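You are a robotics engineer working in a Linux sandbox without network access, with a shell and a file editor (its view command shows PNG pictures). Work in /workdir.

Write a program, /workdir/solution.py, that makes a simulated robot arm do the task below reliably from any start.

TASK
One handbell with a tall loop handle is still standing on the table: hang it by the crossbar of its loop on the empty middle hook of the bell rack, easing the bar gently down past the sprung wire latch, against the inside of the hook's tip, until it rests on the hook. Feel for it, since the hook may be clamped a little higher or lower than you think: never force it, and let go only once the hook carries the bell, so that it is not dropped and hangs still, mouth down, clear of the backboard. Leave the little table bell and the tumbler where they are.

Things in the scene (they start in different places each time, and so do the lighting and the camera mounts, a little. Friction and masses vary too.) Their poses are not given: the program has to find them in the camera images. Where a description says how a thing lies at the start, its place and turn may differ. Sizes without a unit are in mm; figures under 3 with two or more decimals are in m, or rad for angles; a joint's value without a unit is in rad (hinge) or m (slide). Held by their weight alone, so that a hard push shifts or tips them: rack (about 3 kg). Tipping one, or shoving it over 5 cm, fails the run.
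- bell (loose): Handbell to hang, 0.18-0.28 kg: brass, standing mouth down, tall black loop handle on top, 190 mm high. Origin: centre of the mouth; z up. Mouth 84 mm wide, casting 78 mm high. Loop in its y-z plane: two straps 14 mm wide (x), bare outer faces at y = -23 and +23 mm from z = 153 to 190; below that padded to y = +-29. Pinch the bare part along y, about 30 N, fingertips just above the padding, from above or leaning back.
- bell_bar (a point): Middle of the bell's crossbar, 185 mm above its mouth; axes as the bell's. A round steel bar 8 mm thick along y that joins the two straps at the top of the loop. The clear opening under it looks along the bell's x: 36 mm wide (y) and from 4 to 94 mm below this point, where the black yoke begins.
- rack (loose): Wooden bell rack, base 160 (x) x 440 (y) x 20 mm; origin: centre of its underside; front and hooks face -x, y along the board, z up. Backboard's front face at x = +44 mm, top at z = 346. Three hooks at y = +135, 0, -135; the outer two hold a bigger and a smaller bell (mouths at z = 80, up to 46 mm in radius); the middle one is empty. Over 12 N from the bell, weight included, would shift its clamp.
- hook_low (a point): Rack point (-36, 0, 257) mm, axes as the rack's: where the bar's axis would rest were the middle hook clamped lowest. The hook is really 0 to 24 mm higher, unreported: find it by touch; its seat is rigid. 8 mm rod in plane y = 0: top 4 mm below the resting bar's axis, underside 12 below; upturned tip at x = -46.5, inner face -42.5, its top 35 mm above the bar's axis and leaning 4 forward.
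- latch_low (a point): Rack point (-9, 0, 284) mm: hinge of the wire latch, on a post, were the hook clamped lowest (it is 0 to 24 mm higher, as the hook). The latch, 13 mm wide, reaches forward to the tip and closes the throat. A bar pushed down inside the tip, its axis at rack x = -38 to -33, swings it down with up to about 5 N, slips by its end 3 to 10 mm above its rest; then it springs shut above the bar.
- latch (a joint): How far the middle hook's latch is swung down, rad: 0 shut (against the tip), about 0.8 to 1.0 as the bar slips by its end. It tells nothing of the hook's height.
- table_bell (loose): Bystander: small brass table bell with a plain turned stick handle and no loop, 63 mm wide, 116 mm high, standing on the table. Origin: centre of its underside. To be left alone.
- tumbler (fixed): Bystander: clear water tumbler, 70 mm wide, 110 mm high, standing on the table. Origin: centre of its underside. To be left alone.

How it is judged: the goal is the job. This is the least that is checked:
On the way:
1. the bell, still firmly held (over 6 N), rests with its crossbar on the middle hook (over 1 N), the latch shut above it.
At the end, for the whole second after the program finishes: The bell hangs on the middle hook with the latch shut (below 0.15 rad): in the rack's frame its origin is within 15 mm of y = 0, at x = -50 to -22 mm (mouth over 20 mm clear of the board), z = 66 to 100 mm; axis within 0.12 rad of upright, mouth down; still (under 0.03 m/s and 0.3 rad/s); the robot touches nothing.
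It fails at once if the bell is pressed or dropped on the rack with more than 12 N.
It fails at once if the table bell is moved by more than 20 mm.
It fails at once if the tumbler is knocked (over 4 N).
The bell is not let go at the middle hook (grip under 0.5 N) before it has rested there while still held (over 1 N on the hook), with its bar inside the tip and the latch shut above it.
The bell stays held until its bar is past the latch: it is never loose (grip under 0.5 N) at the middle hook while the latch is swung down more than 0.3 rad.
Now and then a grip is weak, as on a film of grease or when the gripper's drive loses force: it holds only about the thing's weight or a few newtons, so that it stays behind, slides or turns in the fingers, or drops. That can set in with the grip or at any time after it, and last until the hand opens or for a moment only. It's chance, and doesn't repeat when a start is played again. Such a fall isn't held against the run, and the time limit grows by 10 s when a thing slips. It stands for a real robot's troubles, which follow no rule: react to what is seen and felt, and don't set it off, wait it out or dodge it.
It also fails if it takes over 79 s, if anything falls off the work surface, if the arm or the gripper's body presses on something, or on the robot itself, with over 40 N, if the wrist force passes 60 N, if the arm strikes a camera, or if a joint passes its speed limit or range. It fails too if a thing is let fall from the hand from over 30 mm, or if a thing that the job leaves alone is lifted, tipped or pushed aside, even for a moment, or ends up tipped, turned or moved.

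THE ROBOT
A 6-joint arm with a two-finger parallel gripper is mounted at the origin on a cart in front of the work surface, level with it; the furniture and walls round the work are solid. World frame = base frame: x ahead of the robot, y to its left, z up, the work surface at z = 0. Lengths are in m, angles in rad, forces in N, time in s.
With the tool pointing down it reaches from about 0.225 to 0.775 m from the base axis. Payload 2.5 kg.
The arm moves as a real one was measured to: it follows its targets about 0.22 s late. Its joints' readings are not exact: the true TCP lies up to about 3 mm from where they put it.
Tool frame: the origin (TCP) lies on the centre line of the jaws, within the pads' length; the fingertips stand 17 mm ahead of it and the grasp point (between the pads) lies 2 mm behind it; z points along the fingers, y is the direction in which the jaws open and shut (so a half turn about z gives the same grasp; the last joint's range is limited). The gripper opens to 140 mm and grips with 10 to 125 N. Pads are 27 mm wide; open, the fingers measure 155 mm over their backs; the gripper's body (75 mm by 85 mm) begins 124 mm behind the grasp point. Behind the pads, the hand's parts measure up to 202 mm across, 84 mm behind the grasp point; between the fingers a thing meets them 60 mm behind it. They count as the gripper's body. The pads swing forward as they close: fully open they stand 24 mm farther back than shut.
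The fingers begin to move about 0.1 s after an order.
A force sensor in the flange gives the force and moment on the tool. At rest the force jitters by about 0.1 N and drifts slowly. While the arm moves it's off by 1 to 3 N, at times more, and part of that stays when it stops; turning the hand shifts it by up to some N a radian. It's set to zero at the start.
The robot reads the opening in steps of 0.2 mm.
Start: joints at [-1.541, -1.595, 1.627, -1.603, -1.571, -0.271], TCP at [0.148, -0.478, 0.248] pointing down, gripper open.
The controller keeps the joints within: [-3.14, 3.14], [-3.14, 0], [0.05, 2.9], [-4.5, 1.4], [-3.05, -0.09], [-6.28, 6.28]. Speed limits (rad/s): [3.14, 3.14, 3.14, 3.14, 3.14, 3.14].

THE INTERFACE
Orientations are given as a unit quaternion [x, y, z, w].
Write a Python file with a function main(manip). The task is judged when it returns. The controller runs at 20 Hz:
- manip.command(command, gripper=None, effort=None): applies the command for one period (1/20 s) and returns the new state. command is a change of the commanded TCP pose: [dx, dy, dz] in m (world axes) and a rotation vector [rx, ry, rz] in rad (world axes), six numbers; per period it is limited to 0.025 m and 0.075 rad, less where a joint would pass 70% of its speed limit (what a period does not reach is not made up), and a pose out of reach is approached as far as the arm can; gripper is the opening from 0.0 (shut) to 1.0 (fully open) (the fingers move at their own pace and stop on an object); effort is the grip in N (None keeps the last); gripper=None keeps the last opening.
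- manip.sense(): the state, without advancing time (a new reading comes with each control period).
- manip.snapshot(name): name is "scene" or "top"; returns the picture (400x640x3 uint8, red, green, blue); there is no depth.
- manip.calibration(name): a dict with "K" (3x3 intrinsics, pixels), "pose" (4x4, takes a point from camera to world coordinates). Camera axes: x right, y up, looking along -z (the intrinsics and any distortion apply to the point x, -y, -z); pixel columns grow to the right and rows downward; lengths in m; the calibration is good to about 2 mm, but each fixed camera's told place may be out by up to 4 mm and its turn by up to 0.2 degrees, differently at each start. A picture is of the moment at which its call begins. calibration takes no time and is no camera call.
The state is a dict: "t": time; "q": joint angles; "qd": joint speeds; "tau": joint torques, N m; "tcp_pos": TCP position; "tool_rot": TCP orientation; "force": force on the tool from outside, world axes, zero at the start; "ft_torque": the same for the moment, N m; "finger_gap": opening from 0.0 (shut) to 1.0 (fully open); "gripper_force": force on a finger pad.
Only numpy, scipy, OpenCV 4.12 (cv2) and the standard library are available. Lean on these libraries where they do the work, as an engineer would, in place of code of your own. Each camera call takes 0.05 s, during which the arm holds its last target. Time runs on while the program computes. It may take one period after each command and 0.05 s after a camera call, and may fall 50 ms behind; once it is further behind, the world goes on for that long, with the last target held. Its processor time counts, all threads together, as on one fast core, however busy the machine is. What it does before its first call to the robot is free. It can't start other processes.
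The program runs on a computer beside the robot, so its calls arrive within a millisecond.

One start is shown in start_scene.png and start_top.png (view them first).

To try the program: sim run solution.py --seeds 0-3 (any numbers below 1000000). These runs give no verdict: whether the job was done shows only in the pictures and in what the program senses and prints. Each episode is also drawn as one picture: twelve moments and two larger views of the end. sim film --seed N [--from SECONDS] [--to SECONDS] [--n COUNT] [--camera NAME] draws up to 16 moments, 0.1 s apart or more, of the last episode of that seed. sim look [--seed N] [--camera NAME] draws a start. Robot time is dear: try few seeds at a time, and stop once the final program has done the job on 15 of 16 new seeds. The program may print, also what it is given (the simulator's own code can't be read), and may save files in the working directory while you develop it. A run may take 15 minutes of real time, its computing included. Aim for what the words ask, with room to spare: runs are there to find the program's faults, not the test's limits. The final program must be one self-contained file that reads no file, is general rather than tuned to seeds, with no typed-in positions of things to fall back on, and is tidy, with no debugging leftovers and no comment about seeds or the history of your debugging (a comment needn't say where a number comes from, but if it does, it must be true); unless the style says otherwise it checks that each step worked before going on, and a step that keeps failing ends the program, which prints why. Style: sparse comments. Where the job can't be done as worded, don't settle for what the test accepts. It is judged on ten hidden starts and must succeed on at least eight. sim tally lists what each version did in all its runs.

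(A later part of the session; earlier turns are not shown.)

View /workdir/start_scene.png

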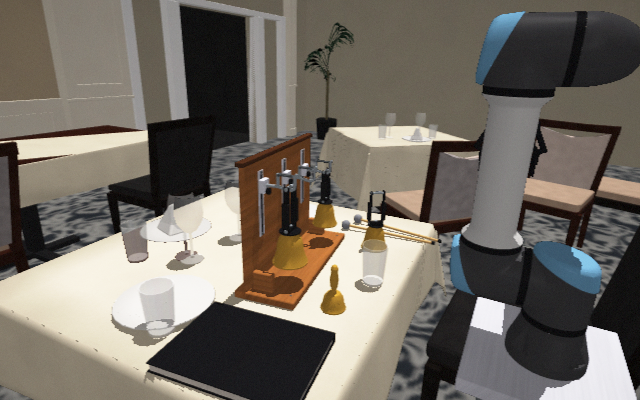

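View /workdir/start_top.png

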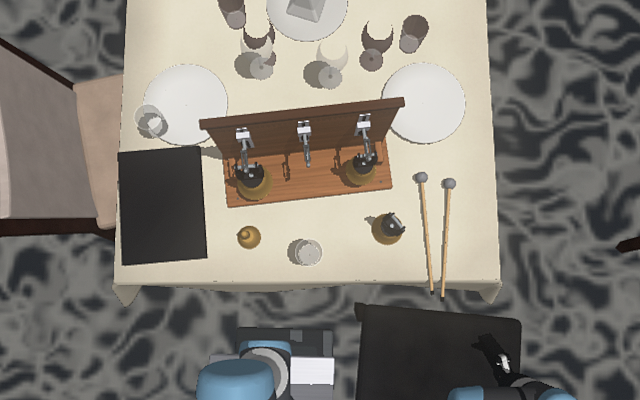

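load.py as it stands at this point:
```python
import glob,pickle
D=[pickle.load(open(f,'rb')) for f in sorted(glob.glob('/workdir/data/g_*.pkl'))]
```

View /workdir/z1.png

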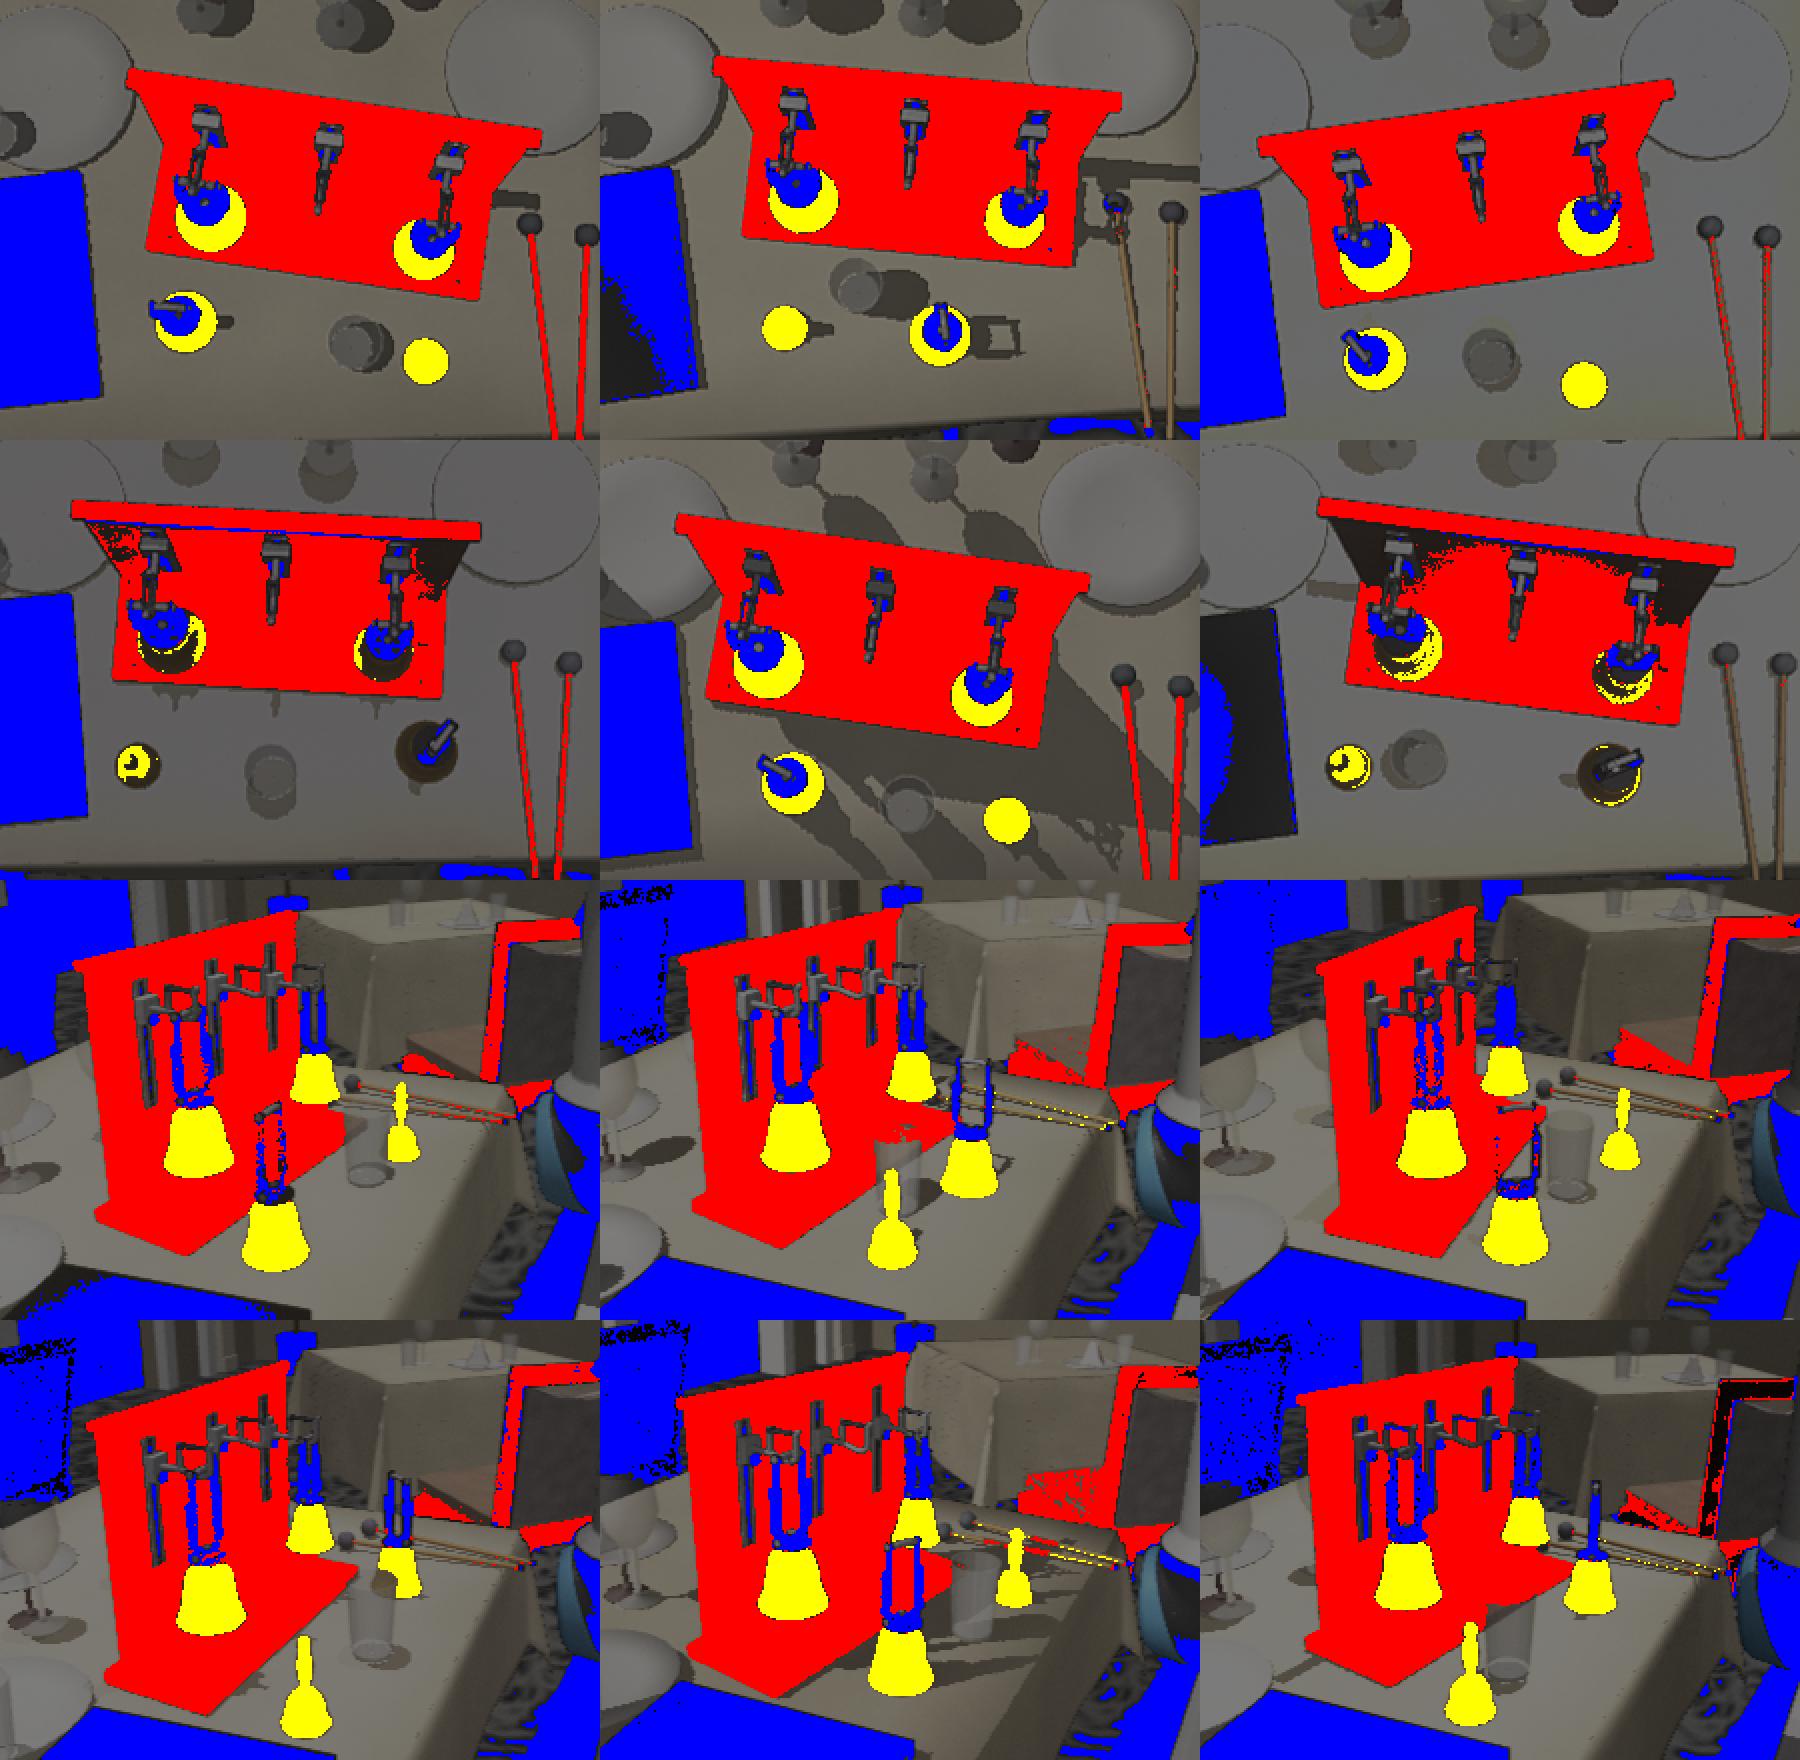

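```bash
cd /workdir; cat > vis.py <<'E'
import cv2
import numpy as np
from scipy.ndimage import map_coordinates
from scipy.optimize import least_squares, minimize
from scipy.spatial.transform import Rotation

def rot_z(a):
    return Rotation.from_rotvec([0, 0, a]).as_matrix()

class View:
    def __init__(self, image, cal):
        self.K, self.pose = np.array(cal["K"]), np.array(cal["pose"])
        self.eye = self.pose[:3, 3]
        rgb = image.astype(np.float32)
        haze = np.percentile(rgb[::4, ::4].reshape(-1, 3), 1, axis=0)
        self.rgb = np.maximum(rgb - 0.8 * haze.min().astype(np.float32), 0)
        hue, sat, val = cv2.split(cv2.cvtColor(cv2.GaussianBlur(self.rgb, (0, 0), 0.6), cv2.COLOR_RGB2HSV))
        self.wood = (hue > 5) & (hue < 32) & (sat > 0.3) & (val > 20)
        self.brass = (hue > 33) & (hue < 62) & (sat > 0.42) & (val > 30)

    def project(self, points):
        c = (np.asarray(points) - self.eye) @ self.pose[:3, :3] * [1, -1, -1]
        return (c / c[..., 2:]) @ self.K[:2].T

    def unproject(self, pixel, z):
        ray = self.pose[:3, :3] @ (np.linalg.solve(self.K, [*pixel, 1]) * [1, -1, -1])
        return self.eye + ray * (z - self.eye[2]) / ray[2]
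E
cat > t2.py <<'E'
from load import *
from vis import *
np.set_printoptions(precision=2,suppress=True,linewidth=150)
def edge(view,px,nrm,reach=3,ch=2):
    s=np.arange(-reach,reach+.01,.25)
    q=px[:,None]+nrm[:,None]*s[:,None]
    im=cv2.GaussianBlur(view.rgb[...,ch],(0,0),.7)
    v=map_coordinates(im,[q[...,1],q[...,0]],order=1)
    g=np.maximum(np.gradient(v,axis=1),0)
    w=np.maximum(g-.5*g.max(1,keepdims=True),0)+1e-9
    return (w*s).sum(1)/w.sum(1),g.max(1)
def segs(sh,name):
    xb,yc,yb,xk=sh
    if name=='top': return [((xb,-.2,.346),(xb,.2,.346),(1,0,0)),((-.08,-.21,.0),(-.08,.21,.0),(-1,0,0)),
      ((-.075,.22,.02),(.03,.22,.02),(0,1,0)),((-.075,-.22,.02),(.03,-.22,.02),(0,-1,0)),
      ((.045,yc,.346),(.06,yc,.346),(0,1,0)),((.045,-yc,.346),(.06,-yc,.346),(0,-1,0)),
      ((.044,yb,.05),(.044,yb,.25),(0,1,0)),((.044,-yb,.05),(.044,-yb,.25),(0,-1,0))]
def pts(p,sh,view,name):
    P=[];N=[];I=[]
    for k,(a,b,n) in enumerate(segs(sh,name)):
        a,b,n=map(np.array,(a,b,n)); m=max(4,int(np.linalg.norm(b-a)/.008))
        R=rot_z(p[2]);o=[p[0],p[1],0]
        w=np.linspace(a,b,m)@R.T+o
        px=view.project(w);t=px[-1]-px[0];nn=np.array([t[1],-t[0]])/np.linalg.norm(t)
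        if nn@(view.project(w[0]+R@n*.001)-px[0])<0: nn=-nn
        P.append(px);N.append(np.tile(nn,(m,1)));I+=[k]*m
    return np.vstack(P),np.vstack(N),np.array(I)
R=[]
out=[]
for d in D:
    v=View(d['top'],d['top_c'])
    m=cv2.morphologyEx(v.wood.astype(np.uint8),cv2.MORPH_OPEN,np.ones((3,3)))
    m=cv2.morphologyEx(m,cv2.MORPH_CLOSE,np.ones((9,9)))
    m[:,:150]=0
    c=max(cv2.findContours(m,0,1)[0],key=cv2.contourArea)
    box=cv2.boxPoints(cv2.minAreaRect(c)); W=np.array([v.unproject(b,.18) for b in box])
    e=max([W[1]-W[0],W[2]-W[1]],key=np.linalg.norm); e*=np.sign(e[1])
    p=np.array([*W.mean(0)[:2],np.arctan2(-e[0],e[1])]);p0=p.copy()
    sh=np.array([.066,.215,.21,.06])
    for reach in (9,5,3,2.5):
        px,n,I=pts(p,sh,v,'top');o,g=edge(v,px,n,reach);tg=px+n*o[:,None]
        r=least_squares(lambda x:((pts(x[:3],[*x[3:],0],v,'top')[0]-tg)*n).sum(1),[*p,*sh[:3]],loss='soft_l1',f_scale=.3,x_scale=.01)
        p=r.x[:3];sh[:3]=r.x[3:]
    print((p-p0)*1e3,p*1e3,sh*1e3,np.array([np.median(r.fun[I==k]) for k in range(8)]),np.std(r.fun))
    R.append(p)
    s=View(d['scene'],d['scene_c'])
    k=5;im=cv2.resize(d['scene'][115:320,200:380,::-1],None,fx=k,fy=k,interpolation=cv2.INTER_CUBIC)
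    for lo,hi in (((-.08,-.22,0),(.08,.22,.02)),((.044,-sh[2],.02),(.06,sh[2],.336)),((.038,-sh[1],.336),(sh[0],sh[1],.346))):
        C=np.array([[x,y,z] for x in (lo[0],hi[0]) for y in (lo[1],hi[1]) for z in (lo[2],hi[2])])
        q=(s.project(C@rot_z(p[2]).T+[p[0],p[1],0])-[200,115]+.5)*k-.5
        for i in range(8):
            for b in (1,2,4):
                if not i&b: cv2.line(im,tuple(q[i].astype(int)),tuple(q[i|b].astype(int)),(0,255,0))
    out.append(im)
cv2.imwrite('z2.png',np.hstack([out[2],out[6]]))
np.save('racks.npy',R)
E
python3 t2.py
```

View /workdir/z2.png

```text
[-4.27 -1.42  2.35] [ 636.33 -104.66 -147.72] [ 61.75 217.25 208.23  60.  ] [-0.    0.01  0.08  0.1  -0.02 -0.04  0.05  0.05] 0.4123829308761861
[-4.   -2.14  0.69] [ 650.31 -108.05 -124.03] [ 61.4  217.46 208.47  60.  ] [ 0.    0.04 -0.04  0.31  0.11 -0.15  0.06  0.05] 0.46456948765170103
[-5.44 -2.39 -1.58] [ 636.49 -100.61 -133.08] [ 63.38 216.81 206.75  60.  ] [ 0.01  0.01  0.11  0.54  0.2  -0.19  0.12  0.05] 0.527325250178422
[-3.85 -0.48  0.94] [648.9  -94.86  26.44] [ 61.89 217.4  208.1   60.  ] [ 0.01  0.01  0.23  0.13 -0.2   0.15  0.07  0.03] 0.4022211466704901
[-4.22  1.38 -1.3 ] [631.94 -76.23 115.13] [ 62.23 216.4  206.96  60.  ] [ 0.   -0.01  0.39  0.49  0.07 -0.08  0.06  0.07] 0.4428360720042487
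[-3.57 -2.1  -0.32] [641.89 -99.79 -82.07] [ 61.   216.45 207.76  60.  ] [-0.    0.    0.28  0.44  0.01 -0.09  0.08  0.02] 0.42994281716377275
[-5.27 -7.33  0.12] [647.26 -69.99 -35.51] [ 62.86 217.78 207.87  60.  ] [ 0.   -0.03 -0.01  0.07 -0.1   0.12  0.09  0.04] 0.4708589779829319
[-3.85  2.41 -1.78] [674.89 -76.3   80.75] [ 60.51 217.28 208.44  60.  ] [-0.    0.01  0.07  0.18  0.09 -0.21  0.11  0.03] 0.4141027914047436
[-4.17 -3.59 -3.55] [637.64 -57.32 -20.82] [ 61.94 217.12 207.98  60.  ] [ 0.   -0.01  0.08  0.24  0.09 -0.09  0.07  0.05] 0.4032127733127039
[-4.12  2.11 -5.86] [657.35 -63.23 140.01] [ 60.95 217.04 208.47  60.  ] [ 0.    0.02  0.02  0.37  0.35 -0.38  0.08  0.03] 0.4540569942311179
[-5.08 -8.73 -0.  ] [ 631.35  -61.8  -141.31] [ 61.86 216.78 207.99  60.  ] [ 0.01 -0.01  0.26  0.45 -0.04  0.05  0.06  0.1 ] 0.37569575498770647
[-5.94  1.27  2.58] [ 652.85 -115.25  -43.49] [ 63.22 216.98 207.03  60.  ] [ 0.   -0.06  0.13  0.33  0.02 -0.04  0.09  0.05] 0.49193734520015336
[-2.88 -6.79 -0.73] [649.04 -35.44  53.86] [ 60.69 217.16 208.24  60.  ] [ 0.   -0.02  0.22  0.34 -0.09 -0.03  0.04  0.06] 0.4306026064050593
[-5.06 -3.66  4.79] [673.17 -91.46 -95.78] [ 61.44 217.15 210.02  60.  ] [-0.    0.02  0.47 -0.06  0.35 -0.46 -0.32  0.32] 0.4478667453796074
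[-4.09 -4.47  0.37] [677.15 -62.46  30.04] [ 61.16 217.65 209.04  60.  ] [-0.01 -0.    0.15  0.06 -0.06 -0.04  0.04  0.09] 0.3981841531458644
[-5.34 -4.08  1.29] [ 638.39 -105.98 -138.36] [ 62.53 217.25 207.96  60.  ] [ 0.02 -0.   -0.    0.3   0.18 -0.15  0.1   0.04] 0.42992386292521756
```

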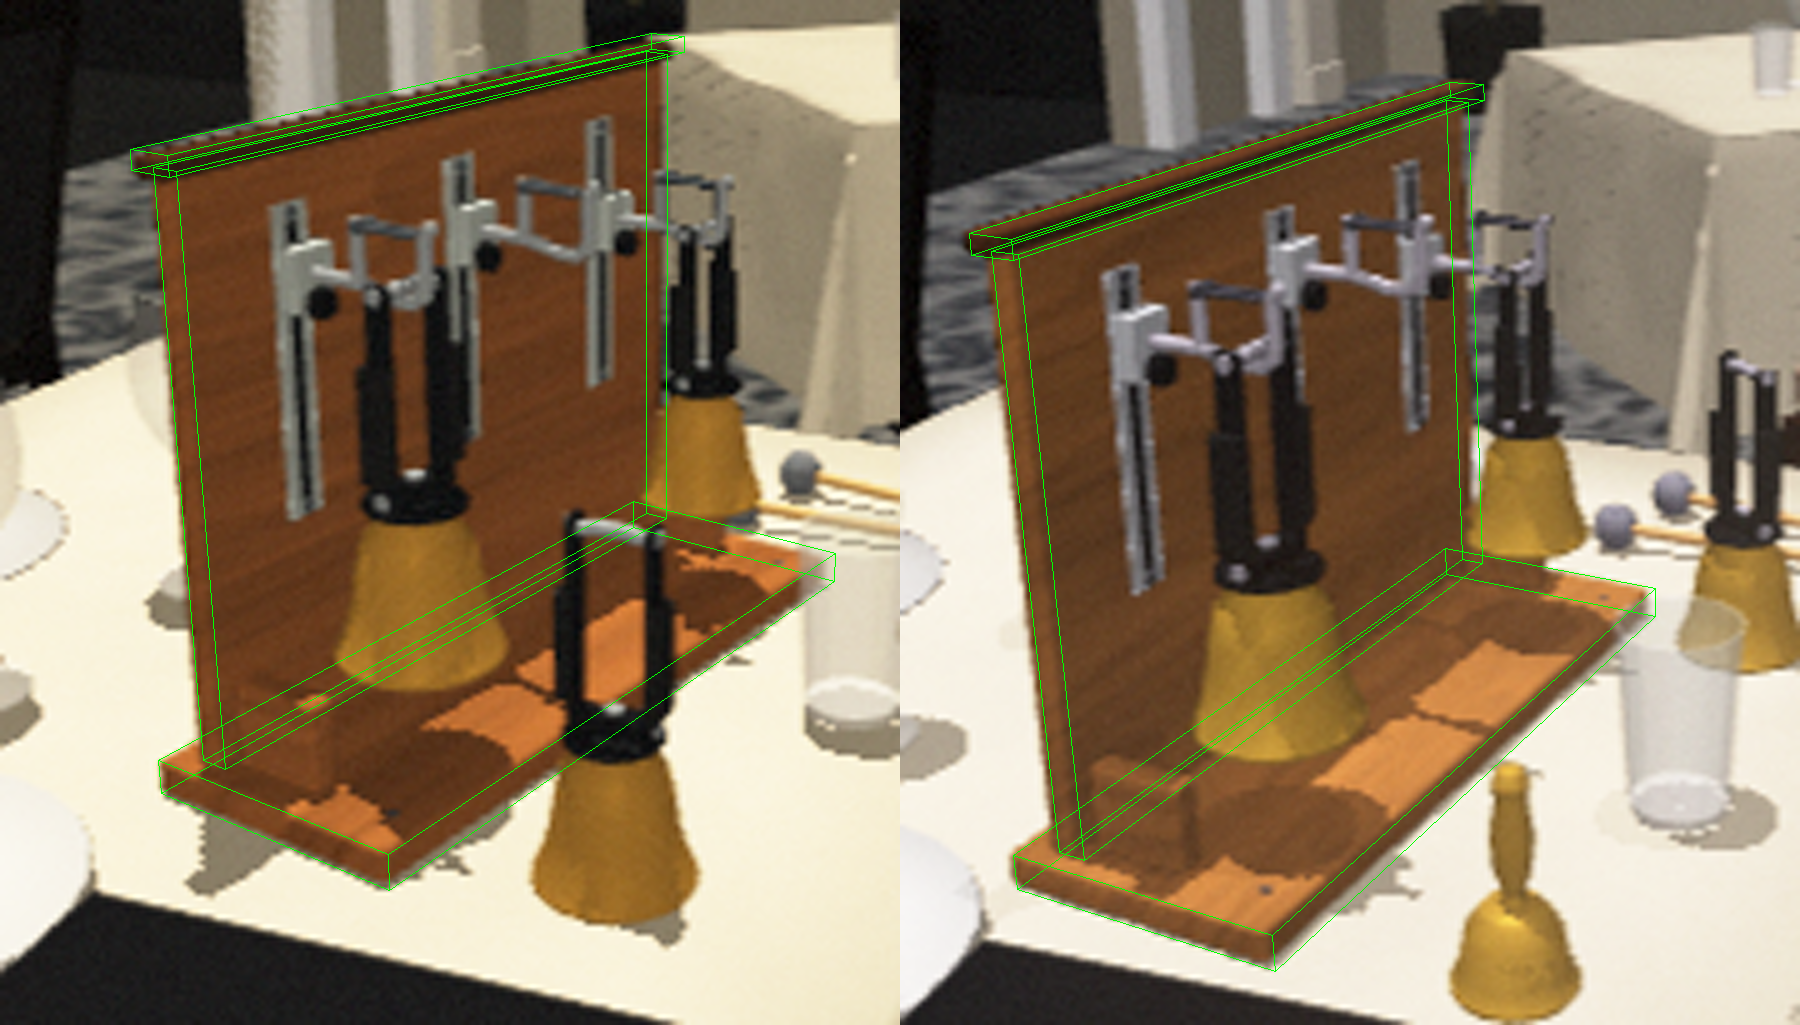

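```bash
cd /workdir; cat > t3.py <<'E'
from load import *
from vis import *
np.set_printoptions(precision=1,suppress=True,linewidth=150)
R=np.load('racks.npy')
tiles=[];tt=[]
for d,p in zip(D,R):
    v=View(d['top'],d['top_c']);s=View(d['scene'],d['scene_c'])
    n,lab,st,c=cv2.connectedComponentsWithStats(v.brass.astype(np.uint8))
    L=[]
    for i in range(1,n):
        if st[i,4]<60: continue
        ys,xs=np.nonzero(lab==i);cc,r=cv2.minEnclosingCircle(np.c_[xs,ys].astype(np.float32))
        w=v.unproject(cc,0);l=rot_z(p[2]).T@(w-[p[0],p[1],0])
        if l[0]<-.09: L.append((r,w,l))
    L.sort(key=lambda a:-a[0]);print([(round(r,1),l[:2]*1e3) for r,w,l in L],L[0][1]*1e3)
    w=L[0][1]
    u=np.cross([0,0,1],w-s.eye);u/=np.linalg.norm(u)
    Y,Z=np.meshgrid(np.arange(-60,60,.33),np.arange(210,-30,-.33))
    q=s.project(w+Y[...,None]*u*1e-3+Z[...,None]*[0,0,1e-3]).astype(np.float32)
    im=cv2.remap(d['scene'],q[...,0],q[...,1],cv2.INTER_CUBIC)[:,:,::-1].copy()
    for z in range(0,200,20): cv2.line(im,(0,int((210-z)/.33)),(364,int((210-z)/.33)),(0,255,0))
    for y in range(-40,41,20): cv2.line(im,(int((y+60)/.33),0),(int((y+60)/.33),800),(0,255,0))
    tiles.append(im)
    c=v.project(w+[0,0,.1]).astype(int)
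    tt.append(cv2.resize(d['top'][c[1]-25:c[1]+25,c[0]-25:c[0]+25,::-1],None,fx=7,fy=7,interpolation=cv2.INTER_CUBIC))
cv2.imwrite('z2.png',np.hstack([tiles[i] for i in (2,4,10,7,9)]))
cv2.imwrite('z1.png',np.vstack([np.hstack(tt[i:i+4]) for i in range(0,16,4)]))
E
python3 t3.py
```

View /workdir/z2.png

View /workdir/z1.png

```text
[(15.5, array([-164. ,  153.3])), (11.6, array([-167.6, -164.3]))] [496.7  71.1   0. ]
[(54.0, array([-150.7, -360.9])), (46.1, array([-159.2, -313.7])), (15.5, array([-185. ,  -55.4])), (11.3, array([-196.1,  150.9]))] [ 456.1 -447.6    0. ]
[(55.0, array([-131.6, -312.1])), (54.5, array([-138.9, -364. ])), (15.8, array([-164.7,  148.6])), (11.5, array([-180.6, -189.5]))] [ 464.6 -392.5    0. ]
[(15.3, array([-169.1,   75.5])), (11.3, array([-226.8, -164.6]))] [477.9 -23.8   0. ]
[(15.6, array([-154.8,  159.6])), (11.4, array([-227.3, -104.5]))] [459.8  64.6   0. ]
[(15.3, array([-199.5,  147.9])), (11.3, array([-228.7, -146.2]))] [455.2  64.    0. ]
[(13.6, array([-146.5, -193.5])), (11.0, array([-190.5,  178.7]))] [ 494.  -258.2    0. ]
[(15.7, array([-213.8,  181.3])), (11.4, array([-211.4, -158. ]))] [447.2  87.1   0. ]
[(15.4, array([-195.8,  157.3])), (11.2, array([-182.7, -189.2]))] [445.1 104.    0. ]
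[(15.3, array([-163.4,  139.7])), (11.1, array([-216.5, -142.7]))] [476.   52.3   0. ]
[(15.6, array([-172.1,   89.2])), (11.7, array([-177.7, -192.6]))] [473.5  50.8   0. ]
[(51.8, array([-162.1, -288.8])), (27.5, array([-233.3, -337.5])), (15.4, array([-215.7,  184.9])), (11.3, array([-200.5, -157.5]))] [ 478.3 -396.8    0. ]
[(15.3, array([-206. , -149.4])), (11.2, array([-177.9,  119.7]))] [ 451.4 -195.7    0. ]
[(15.8, array([-250.3,  162.7])), (11.5, array([-187.2, -101.4]))] [439.6  94.4   0. ]
[(54.6, array([-216.8, -329. ])), (54.5, array([-233.6, -377.3])), (15.5, array([-176.8, -201.4])), (11.3, array([-185.3,  189.6]))] [ 470.3 -397.8    0. ]
[(15.4, array([-153.2, -139.7])), (11.2, array([-187.8,  198.4]))] [ 467.4 -223.2    0. ]
```

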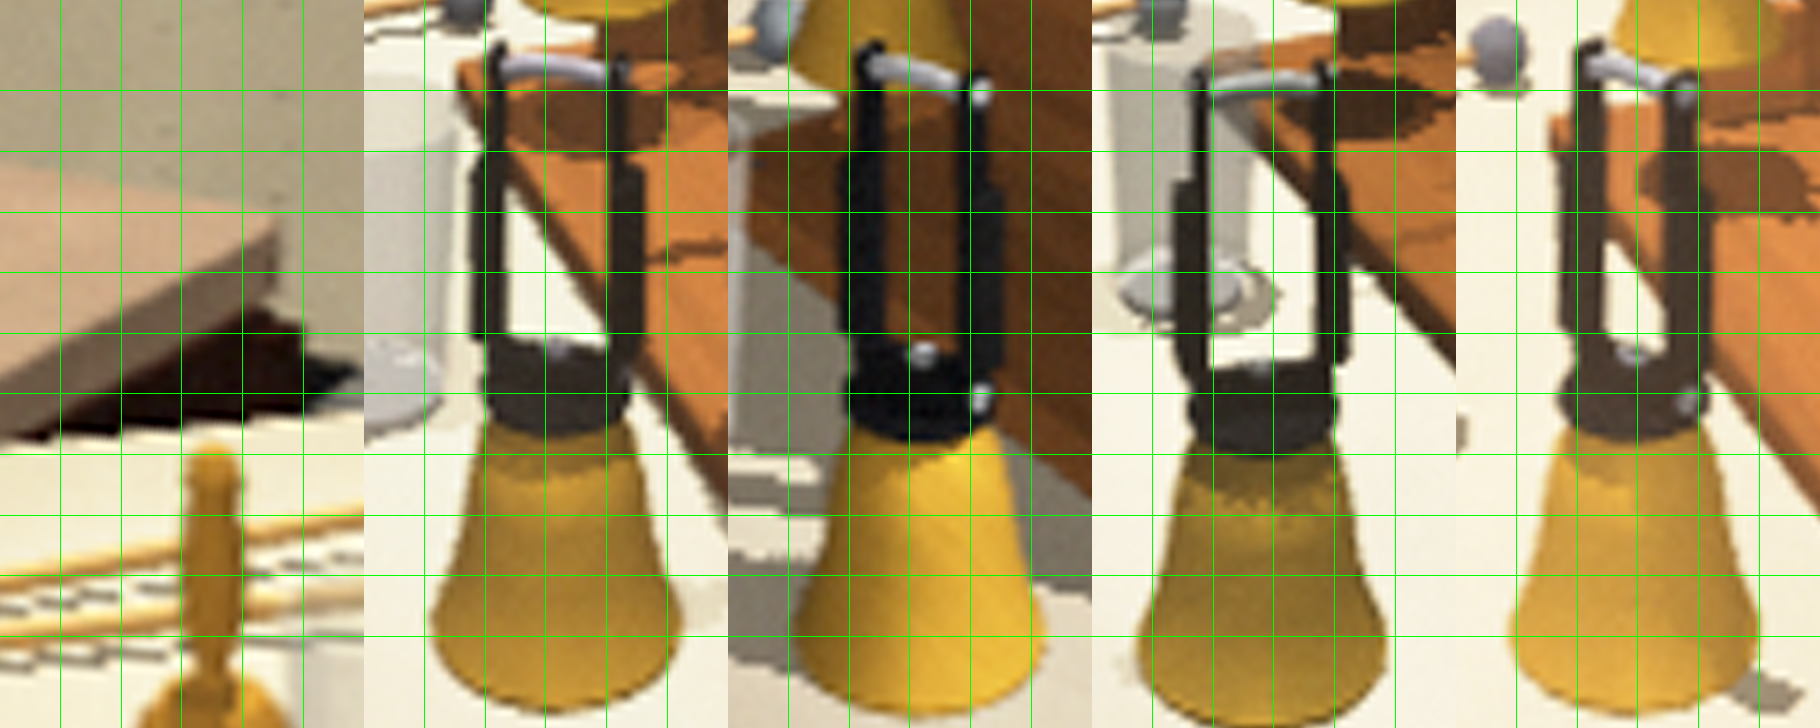

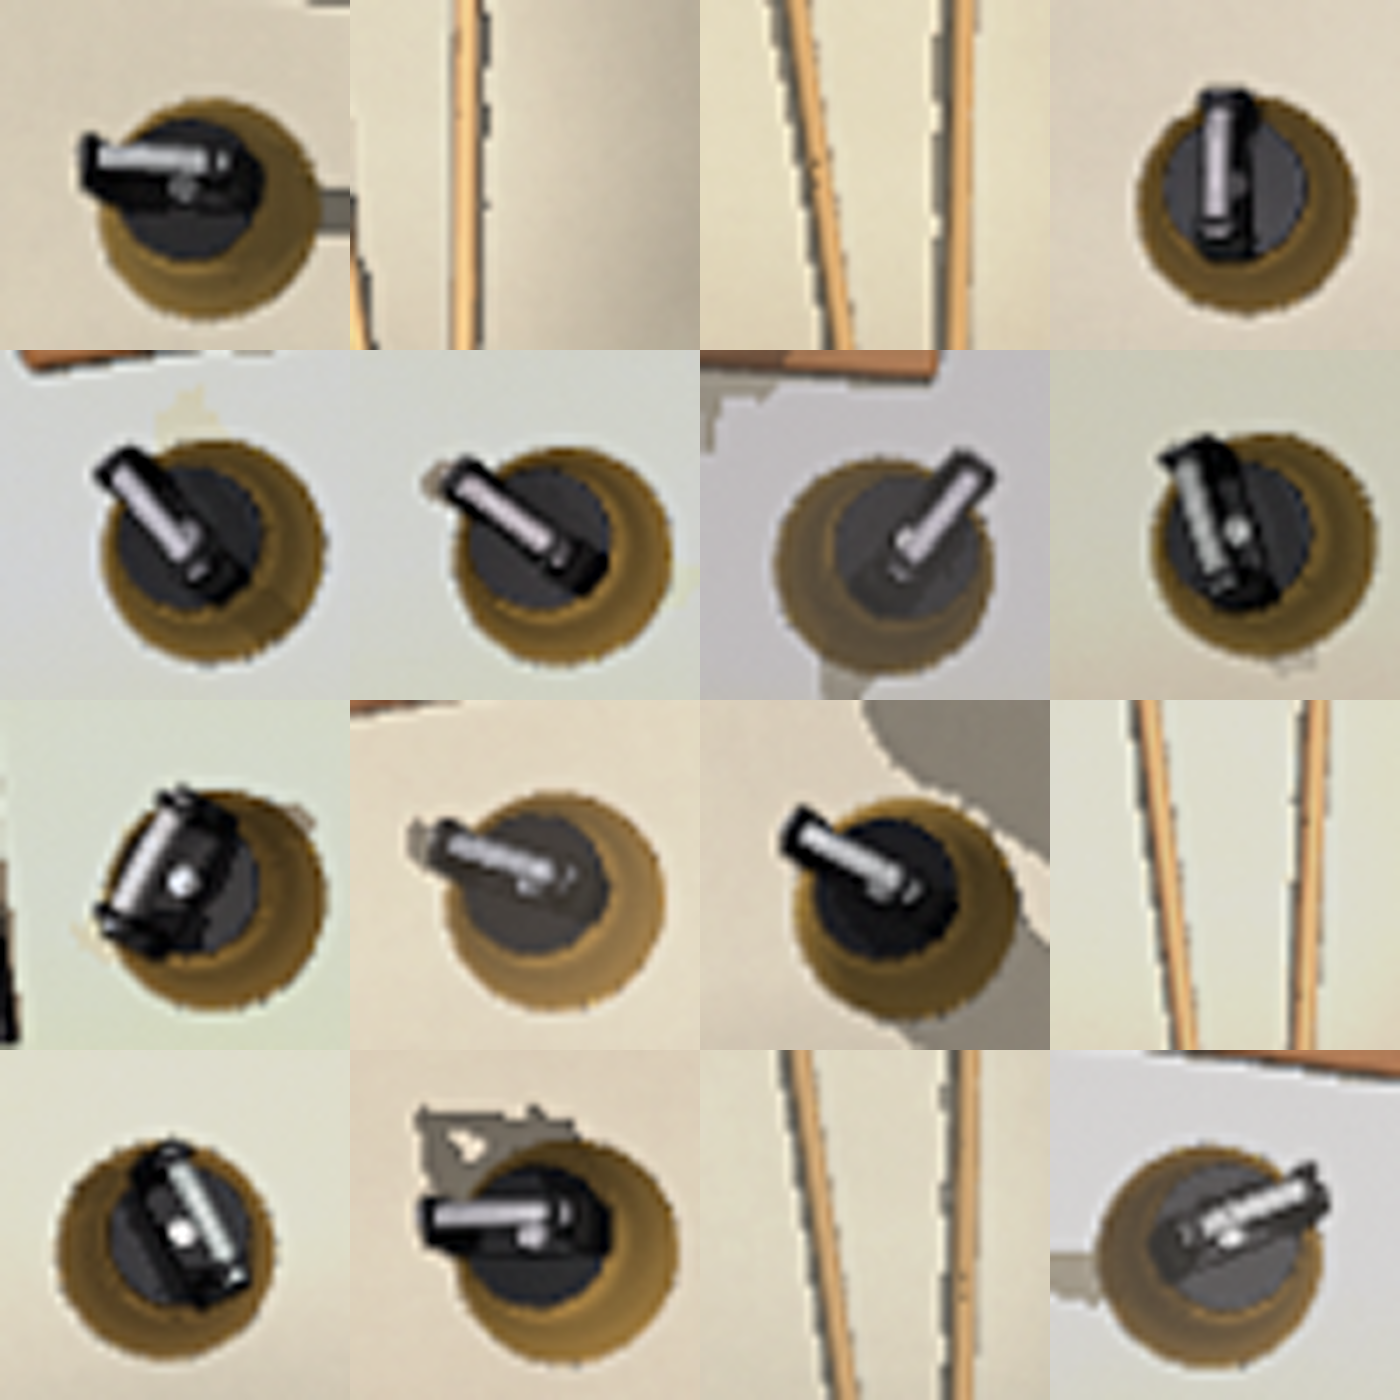

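```bash
cd /workdir; cat > vis.py <<'E'
import itertools

import cv2
import numpy as np
from scipy.ndimage import map_coordinates
from scipy.optimize import least_squares, minimize
from scipy.spatial.transform import Rotation

MM = 1e-3
X, Y, Z = np.eye(3)


def rot(axis, angle):
    return Rotation.from_rotvec(np.asarray(axis) * angle).as_matrix()


def box(xs, ys, zs):
    return np.array(list(itertools.product(xs, ys, zs))) * MM


def rings(*profile):
    a = np.linspace(0, 2 * np.pi, 24, endpoint=False)
    return np.vstack([np.c_[r * np.cos(a), r * np.sin(a), np.full(24, z)] for r, z in profile]) * MM


CASTING, DISC, STRAP, BAR = 1, 2, 3, 4
BELL_PARTS = [
    (CASTING, rings((42, 0), (41.5, 3), (34, 22))),
    (CASTING, rings((34, 22), (28, 58), (25, 70), (20, 77))),
    (DISC, rings((25, 78), (25, 82))),
    (STRAP, box((-8, 8), (-23, 23), (82, 91))),
    (BAR, rings((4, 91), (4, 93))),
    (STRAP, box((-7, 7), (-29, -18), (91, 153))),
    (STRAP, box((-7, 7), (18, 29), (91, 153))),
    (STRAP, box((-7, 7), (-23, -18), (153, 190))),
    (STRAP, box((-7, 7), (18, 23), (153, 190))),
    (BAR, rings((4, -18), (4, 18))[:, [0, 2, 1]] + 185 * MM * Z),
]
RACK_EDGES = [
    ((62, -200, 346), (62, 200, 346), X),
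    ((-80, -210, 0), (-80, 210, 0), -X),
    ((-75, 220, 20), (30, 220, 20), Y),
    ((-75, -220, 20), (30, -220, 20), -Y),
    ((45, 217, 346), (58, 217, 346), Y),
    ((45, -217, 346), (58, -217, 346), -Y),
    ((44, 208, 50), (44, 208, 250), Y),
    ((44, -208, 50), (44, -208, 250), -Y),
]


class Frame:
    def __init__(self, pos, axes):
        self.pos, self.axes = np.array(pos, float), axes

    def world(self, local):
        return np.asarray(local) @ self.axes.T + self.pos

    def local(self, world):
        return (np.asarray(world) - self.pos) @ self.axes


def upright(x, y, yaw, z=0.0):
    return Frame([x, y, z], rot(Z, yaw))


class View:
    def __init__(self, image, cal):
        self.K, self.pose = np.array(cal["K"]), np.array(cal["pose"])
        self.eye = self.pose[:3, 3]
        haze = 0.8 * np.percentile(image[::4, ::4], 1)
        self.rgb = np.maximum(image - haze, 0).astype(np.float32)
        hue, sat, val = cv2.split(cv2.cvtColor(cv2.GaussianBlur(self.rgb, (0, 0), 0.6), cv2.COLOR_RGB2HSV))
        self.wood = (hue > 5) & (hue < 32) & (sat > 0.3) & (val > 20)
        self.brass = (hue > 32) & (hue < 62) & (sat > 0.36) & (val > 30)

    def project(self, points):
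        c = (np.asarray(points) - self.eye) @ self.pose[:3, :3] * [1, -1, -1]
        return (c / c[..., 2:]) @ self.K[:2].T

    def unproject(self, pixel, z):
        ray = self.pose[:3, :3] @ (np.linalg.solve(self.K, [*pixel, 1]) * [1, -1, -1])
        return self.eye + ray * (z - self.eye[2]) / ray[2]


def find_rack(top):
    mask = cv2.morphologyEx(top.wood.astype(np.uint8), cv2.MORPH_OPEN, np.ones((4, 4)))
    mask = cv2.morphologyEx(mask, cv2.MORPH_CLOSE, np.ones((9, 9)))
    blue = cv2.GaussianBlur(top.rgb[..., 2], (0, 0), 0.7)
    counts = [max(3, int(np.linalg.norm(np.subtract(a, b)) / 8)) for a, b, _ in RACK_EDGES]
    points = np.vstack([np.linspace(a, b, n) for (a, b, _), n in zip(RACK_EDGES, counts)]) * MM
    along = np.repeat([np.subtract(b, a) for a, b, _ in RACK_EDGES], counts, axis=0) * 1e-5
    out = np.repeat([n for _, _, n in RACK_EDGES], counts, axis=0) * MM
    for contour in cv2.findContours(mask, cv2.RETR_EXTERNAL, cv2.CHAIN_APPROX_SIMPLE)[0]:
        corners = np.array([top.unproject(c, 0.18) for c in cv2.boxPoints(cv2.minAreaRect(contour))])
        short, long = sorted(np.diff(corners[:3], axis=0), key=np.linalg.norm)
        if not (0.42 < np.linalg.norm(long) < 0.58 and 0.13 < np.linalg.norm(short) < 0.28):
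            continue
        pose = np.array([*corners.mean(0)[:2], -np.arctan(long[0] / long[1])])
        for reach in (10, 6, 3, 2.5):
            frame = upright(*pose)
            pixels = top.project(frame.world(points))
            normal = (top.project(frame.world(points + along)) - pixels)[:, ::-1] * [1, -1]
            normal *= np.sign(np.sum(normal * (top.project(frame.world(points + out)) - pixels), 1))[:, None]
            normal /= np.linalg.norm(normal, axis=1, keepdims=True)
            steps = np.arange(-reach, reach + 0.01, 0.25)
            scan = pixels[:, None] + normal[:, None] * steps[:, None]
            rise = np.gradient(map_coordinates(blue, [scan[..., 1], scan[..., 0]], order=1), axis=1)
            weight = np.maximum(rise - 0.5 * rise.max(1, keepdims=True), 1e-9)
            edge = pixels + normal * (weight @ steps / weight.sum(1))[:, None]
            fit = least_squares(lambda p: np.sum((top.project(upright(*p).world(points)) - edge) * normal, 1),
                                pose, loss="soft_l1", f_scale=0.3, x_scale=0.01)
            pose = fit.x
        if np.mean(np.abs(fit.fun) < 1) > 0.7:
            return upright(*pose)
    return None


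class BellMatch:
    """Scores bell poses in one window of a picture: draws the model and fits a colour to each part."""

    def __init__(self, view, centre, half):
        self.view = view
        self.size = 2 * half
        self.corner = np.clip(np.round(view.project(centre)).astype(int) - half, 0, np.array([640, 400]) - self.size)
        u, v = self.corner
        r, g, b = cv2.split(view.rgb[v:v + self.size, u:u + self.size])
        light = np.sqrt((r + g + b) / 765)
        yellow = (g - b) / (g + b + 30)
        self.features = np.stack([light, 1.5 * yellow], -1).reshape(-1, 2)

    def draw(self, bell):
        canvas = np.zeros((3 * self.size, 3 * self.size, 4), np.uint8)
        parts = [(label, bell.world(points)) for label, points in BELL_PARTS]
        for label, points in sorted(parts, key=lambda p: (p[0] != CASTING, p[0] != DISC, -np.linalg.norm(p[1].mean(0) - self.view.eye))):
            pixels = 3 * (self.view.project(points) - self.corner) + 1
            hull = cv2.convexHull(np.round(16 * pixels).astype(np.int32))
            cv2.fillConvexPoly(canvas, hull, (255 * np.eye(4)[label - 1]).tolist(), cv2.LINE_8, 4)
        return cv2.resize(canvas, (self.size, self.size), interpolation=cv2.INTER_AREA).reshape(-1, 4) / np.float32(255)

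    def cost(self, bell):
        cover = self.draw(bell)
        cover = np.c_[cover, 1 - cover.sum(1)]
        colours = np.linalg.solve(cover.T @ cover + 1e-3 * np.eye(5), cover.T @ self.features)
        self.colours = colours
        return np.sum((cover @ colours - self.features) ** 2) / np.sum((self.features - self.features.mean(0)) ** 2)


def refine(cost, start, steps, evaluations=90):
    simplex = np.vstack([start, start + np.diag(steps)])
    fit = minimize(cost, start, method="Nelder-Mead", options={"initial_simplex": simplex, "maxfev": evaluations, "xatol": 1e-4, "fatol": 1e-4})
    return fit.x, fit.fun


def find_bell(top, rack):
    """The upright bell: a brass ring round a black centre, then the model fitted to it."""
    scale = top.K[0, 0] / np.linalg.norm(rack.pos - top.eye)
    radius = np.hypot(*np.mgrid[-20:21, -20:21]) / scale / MM
    mean = lambda image, where: cv2.filter2D(image.astype(np.float32), -1, (where / where.sum()).astype(np.float32))
    brass = top.brass
    score = mean(brass, (radius > 27) & (radius < 41)) - mean(brass, radius < 17) - mean(brass, (radius > 45) & (radius < 52))
    for y in (-0.135, 0.135):
        cv2.circle(score, np.round(top.project(rack.world([-0.036, y, 0.1]))).astype(int), int(0.05 * scale), 0, -1)
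    _, best, _, pixel = cv2.minMaxLoc(score)
    if best < 0.3:
        return None
    x, y, _ = top.unproject(pixel, 0.03)
    match = BellMatch(top, [x, y, 0.08], 27)
    cost = lambda p: match.cost(upright(*p))
    pose = min(([x, y, a] for a in np.arange(0, np.pi, 0.2)), key=cost)
    pose, _ = refine(cost, np.array(pose), [0.003, 0.003, 0.2], 40)
    pose = min(([*pose[:2], a] for a in np.arange(0, np.pi, 0.15)), key=cost)
    pose, misfit = refine(cost, np.array(pose), [0.001, 0.001, 0.08], 60)
    return upright(*pose), best, misfit, match
E
cat > t4.py <<'E'
from load import *
from vis import *
import time
cv2.setNumThreads(1)
np.set_printoptions(precision=2,suppress=True,linewidth=150)
tt=[]
for j,d in enumerate(D):
    t=time.time();v=View(d['top'],d['top_c']);r=find_rack(v);t1=time.time()
    b,sc,mis,m=find_bell(v,r);t2=time.time()
    yaw=np.arctan2(b.axes[1,0],b.axes[0,0])
    s=View(d['scene'],d['scene_c']);ms=BellMatch(s,b.world([0,0,.095]),58)
    p,c=refine(lambda p:ms.cost(upright(*p)),np.array([*b.pos[:2],yaw]),[.004,.004,.1],100)
    print(j,r.local(b.pos)*1e3,'%.2f %.2f %.2f'%(yaw,sc,mis),'scene',(p[:2]-b.pos[:2])*1e3,'%.2f %.2f'%(p[2]-yaw,c),'t %.2f %.2f'%(t1-t,t2-t1))
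    if j==1: print(r.local(v.unproject((297,213),.08)))
    if j==11: print(r.local(v.unproject((335,221),.08)))
    u,w=m.corner;im=cv2.resize(d['top'][w:w+54,u:u+54,::-1],None,fx=7,fy=7,interpolation=cv2.INTER_CUBIC)
    for l,P in BELL_PARTS[:1]+BELL_PARTS[2:3]+BELL_PARTS[-3:]:
        cv2.polylines(im,[cv2.convexHull(((v.project(b.world(P))-m.corner+.5)*7).astype(np.int32))],True,(0,255,0))
    tt.append(im)
cv2.imwrite('z1.png',np.vstack([np.hstack(tt[i:i+4]) for i in range(0,16,4)]))
E
OMP_NUM_THREADS=1 python3 t4.py
```

View /workdir/z1.png

```text
0 [-163.84  152.99    0.  ] -0.05 0.78 0.09 scene [-7.91 -1.12] 0.00 0.85 t 0.03 0.11
1 [-185.14  -55.42    0.  ] 1.65 0.85 0.26 scene [-7.68 10.82] -0.03 0.81 t 0.01 0.09
[-0.14  0.06  0.08]
2 [-166.29  147.77    0.  ] 1.64 0.75 0.10 scene [ 2.14 -0.14] 0.03 0.83 t 0.02 0.10
3 [-169.27   75.89    0.  ] 1.53 0.79 0.08 scene [4.21 0.14] 0.04 0.82 t 0.02 0.10
4 [-154.51  159.48    0.  ] 2.24 0.80 0.11 scene [ 5.23 -3.66] -0.06 0.86 t 0.02 0.09
5 [-198.71  147.78    0.  ] 2.48 0.77 0.07 scene [ 6.21 -1.98] -0.03 0.78 t 0.01 0.09
6 [-150.7  -203.56    0.  ] 0.92 0.68 0.18 scene [ 3.61 -2.35] 0.04 0.88 t 0.02 0.10
7 [-213.52  181.1     0.  ] 1.87 0.76 0.08 scene [-5.22  2.85] 0.05 0.83 t 0.01 0.10
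8 [-195.36  157.86    0.  ] 1.05 0.65 0.17 scene [ 5.14 -2.74] 0.01 0.83 t 0.01 0.09
9 [-162.13  140.33    0.  ] 2.82 0.80 0.08 scene [-0.69 -2.8 ] -0.01 0.84 t 0.01 0.09
10 [-172.43   88.95    0.  ] 2.67 0.81 0.15 scene [4.22 0.63] -0.03 0.79 t 0.02 0.09
11 [-217.34  184.45    0.  ] 3.00 0.77 0.09 scene [-8.61  0.25] 0.01 0.78 t 0.01 0.09
[-0.15 -0.    0.08]
12 [-205.01 -149.13    0.  ] 2.04 0.78 0.09 scene [-0.26 -8.15] -0.12 0.78 t 0.01 0.10
13 [-249.49  163.47    0.  ] -0.01 0.76 0.13 scene [ 3.22 -2.39] -0.01 0.80 t 0.01 0.10
14 [-177.03 -200.16    0.  ] 0.17 0.76 0.06 scene [-3.81 -4.72] 0.04 0.78 t 0.01 0.09
15 [-153.89 -139.4     0.  ] 0.35 0.75 0.19 scene [-5.29  2.37] 0.01 0.83 t 0.01 0.09
```

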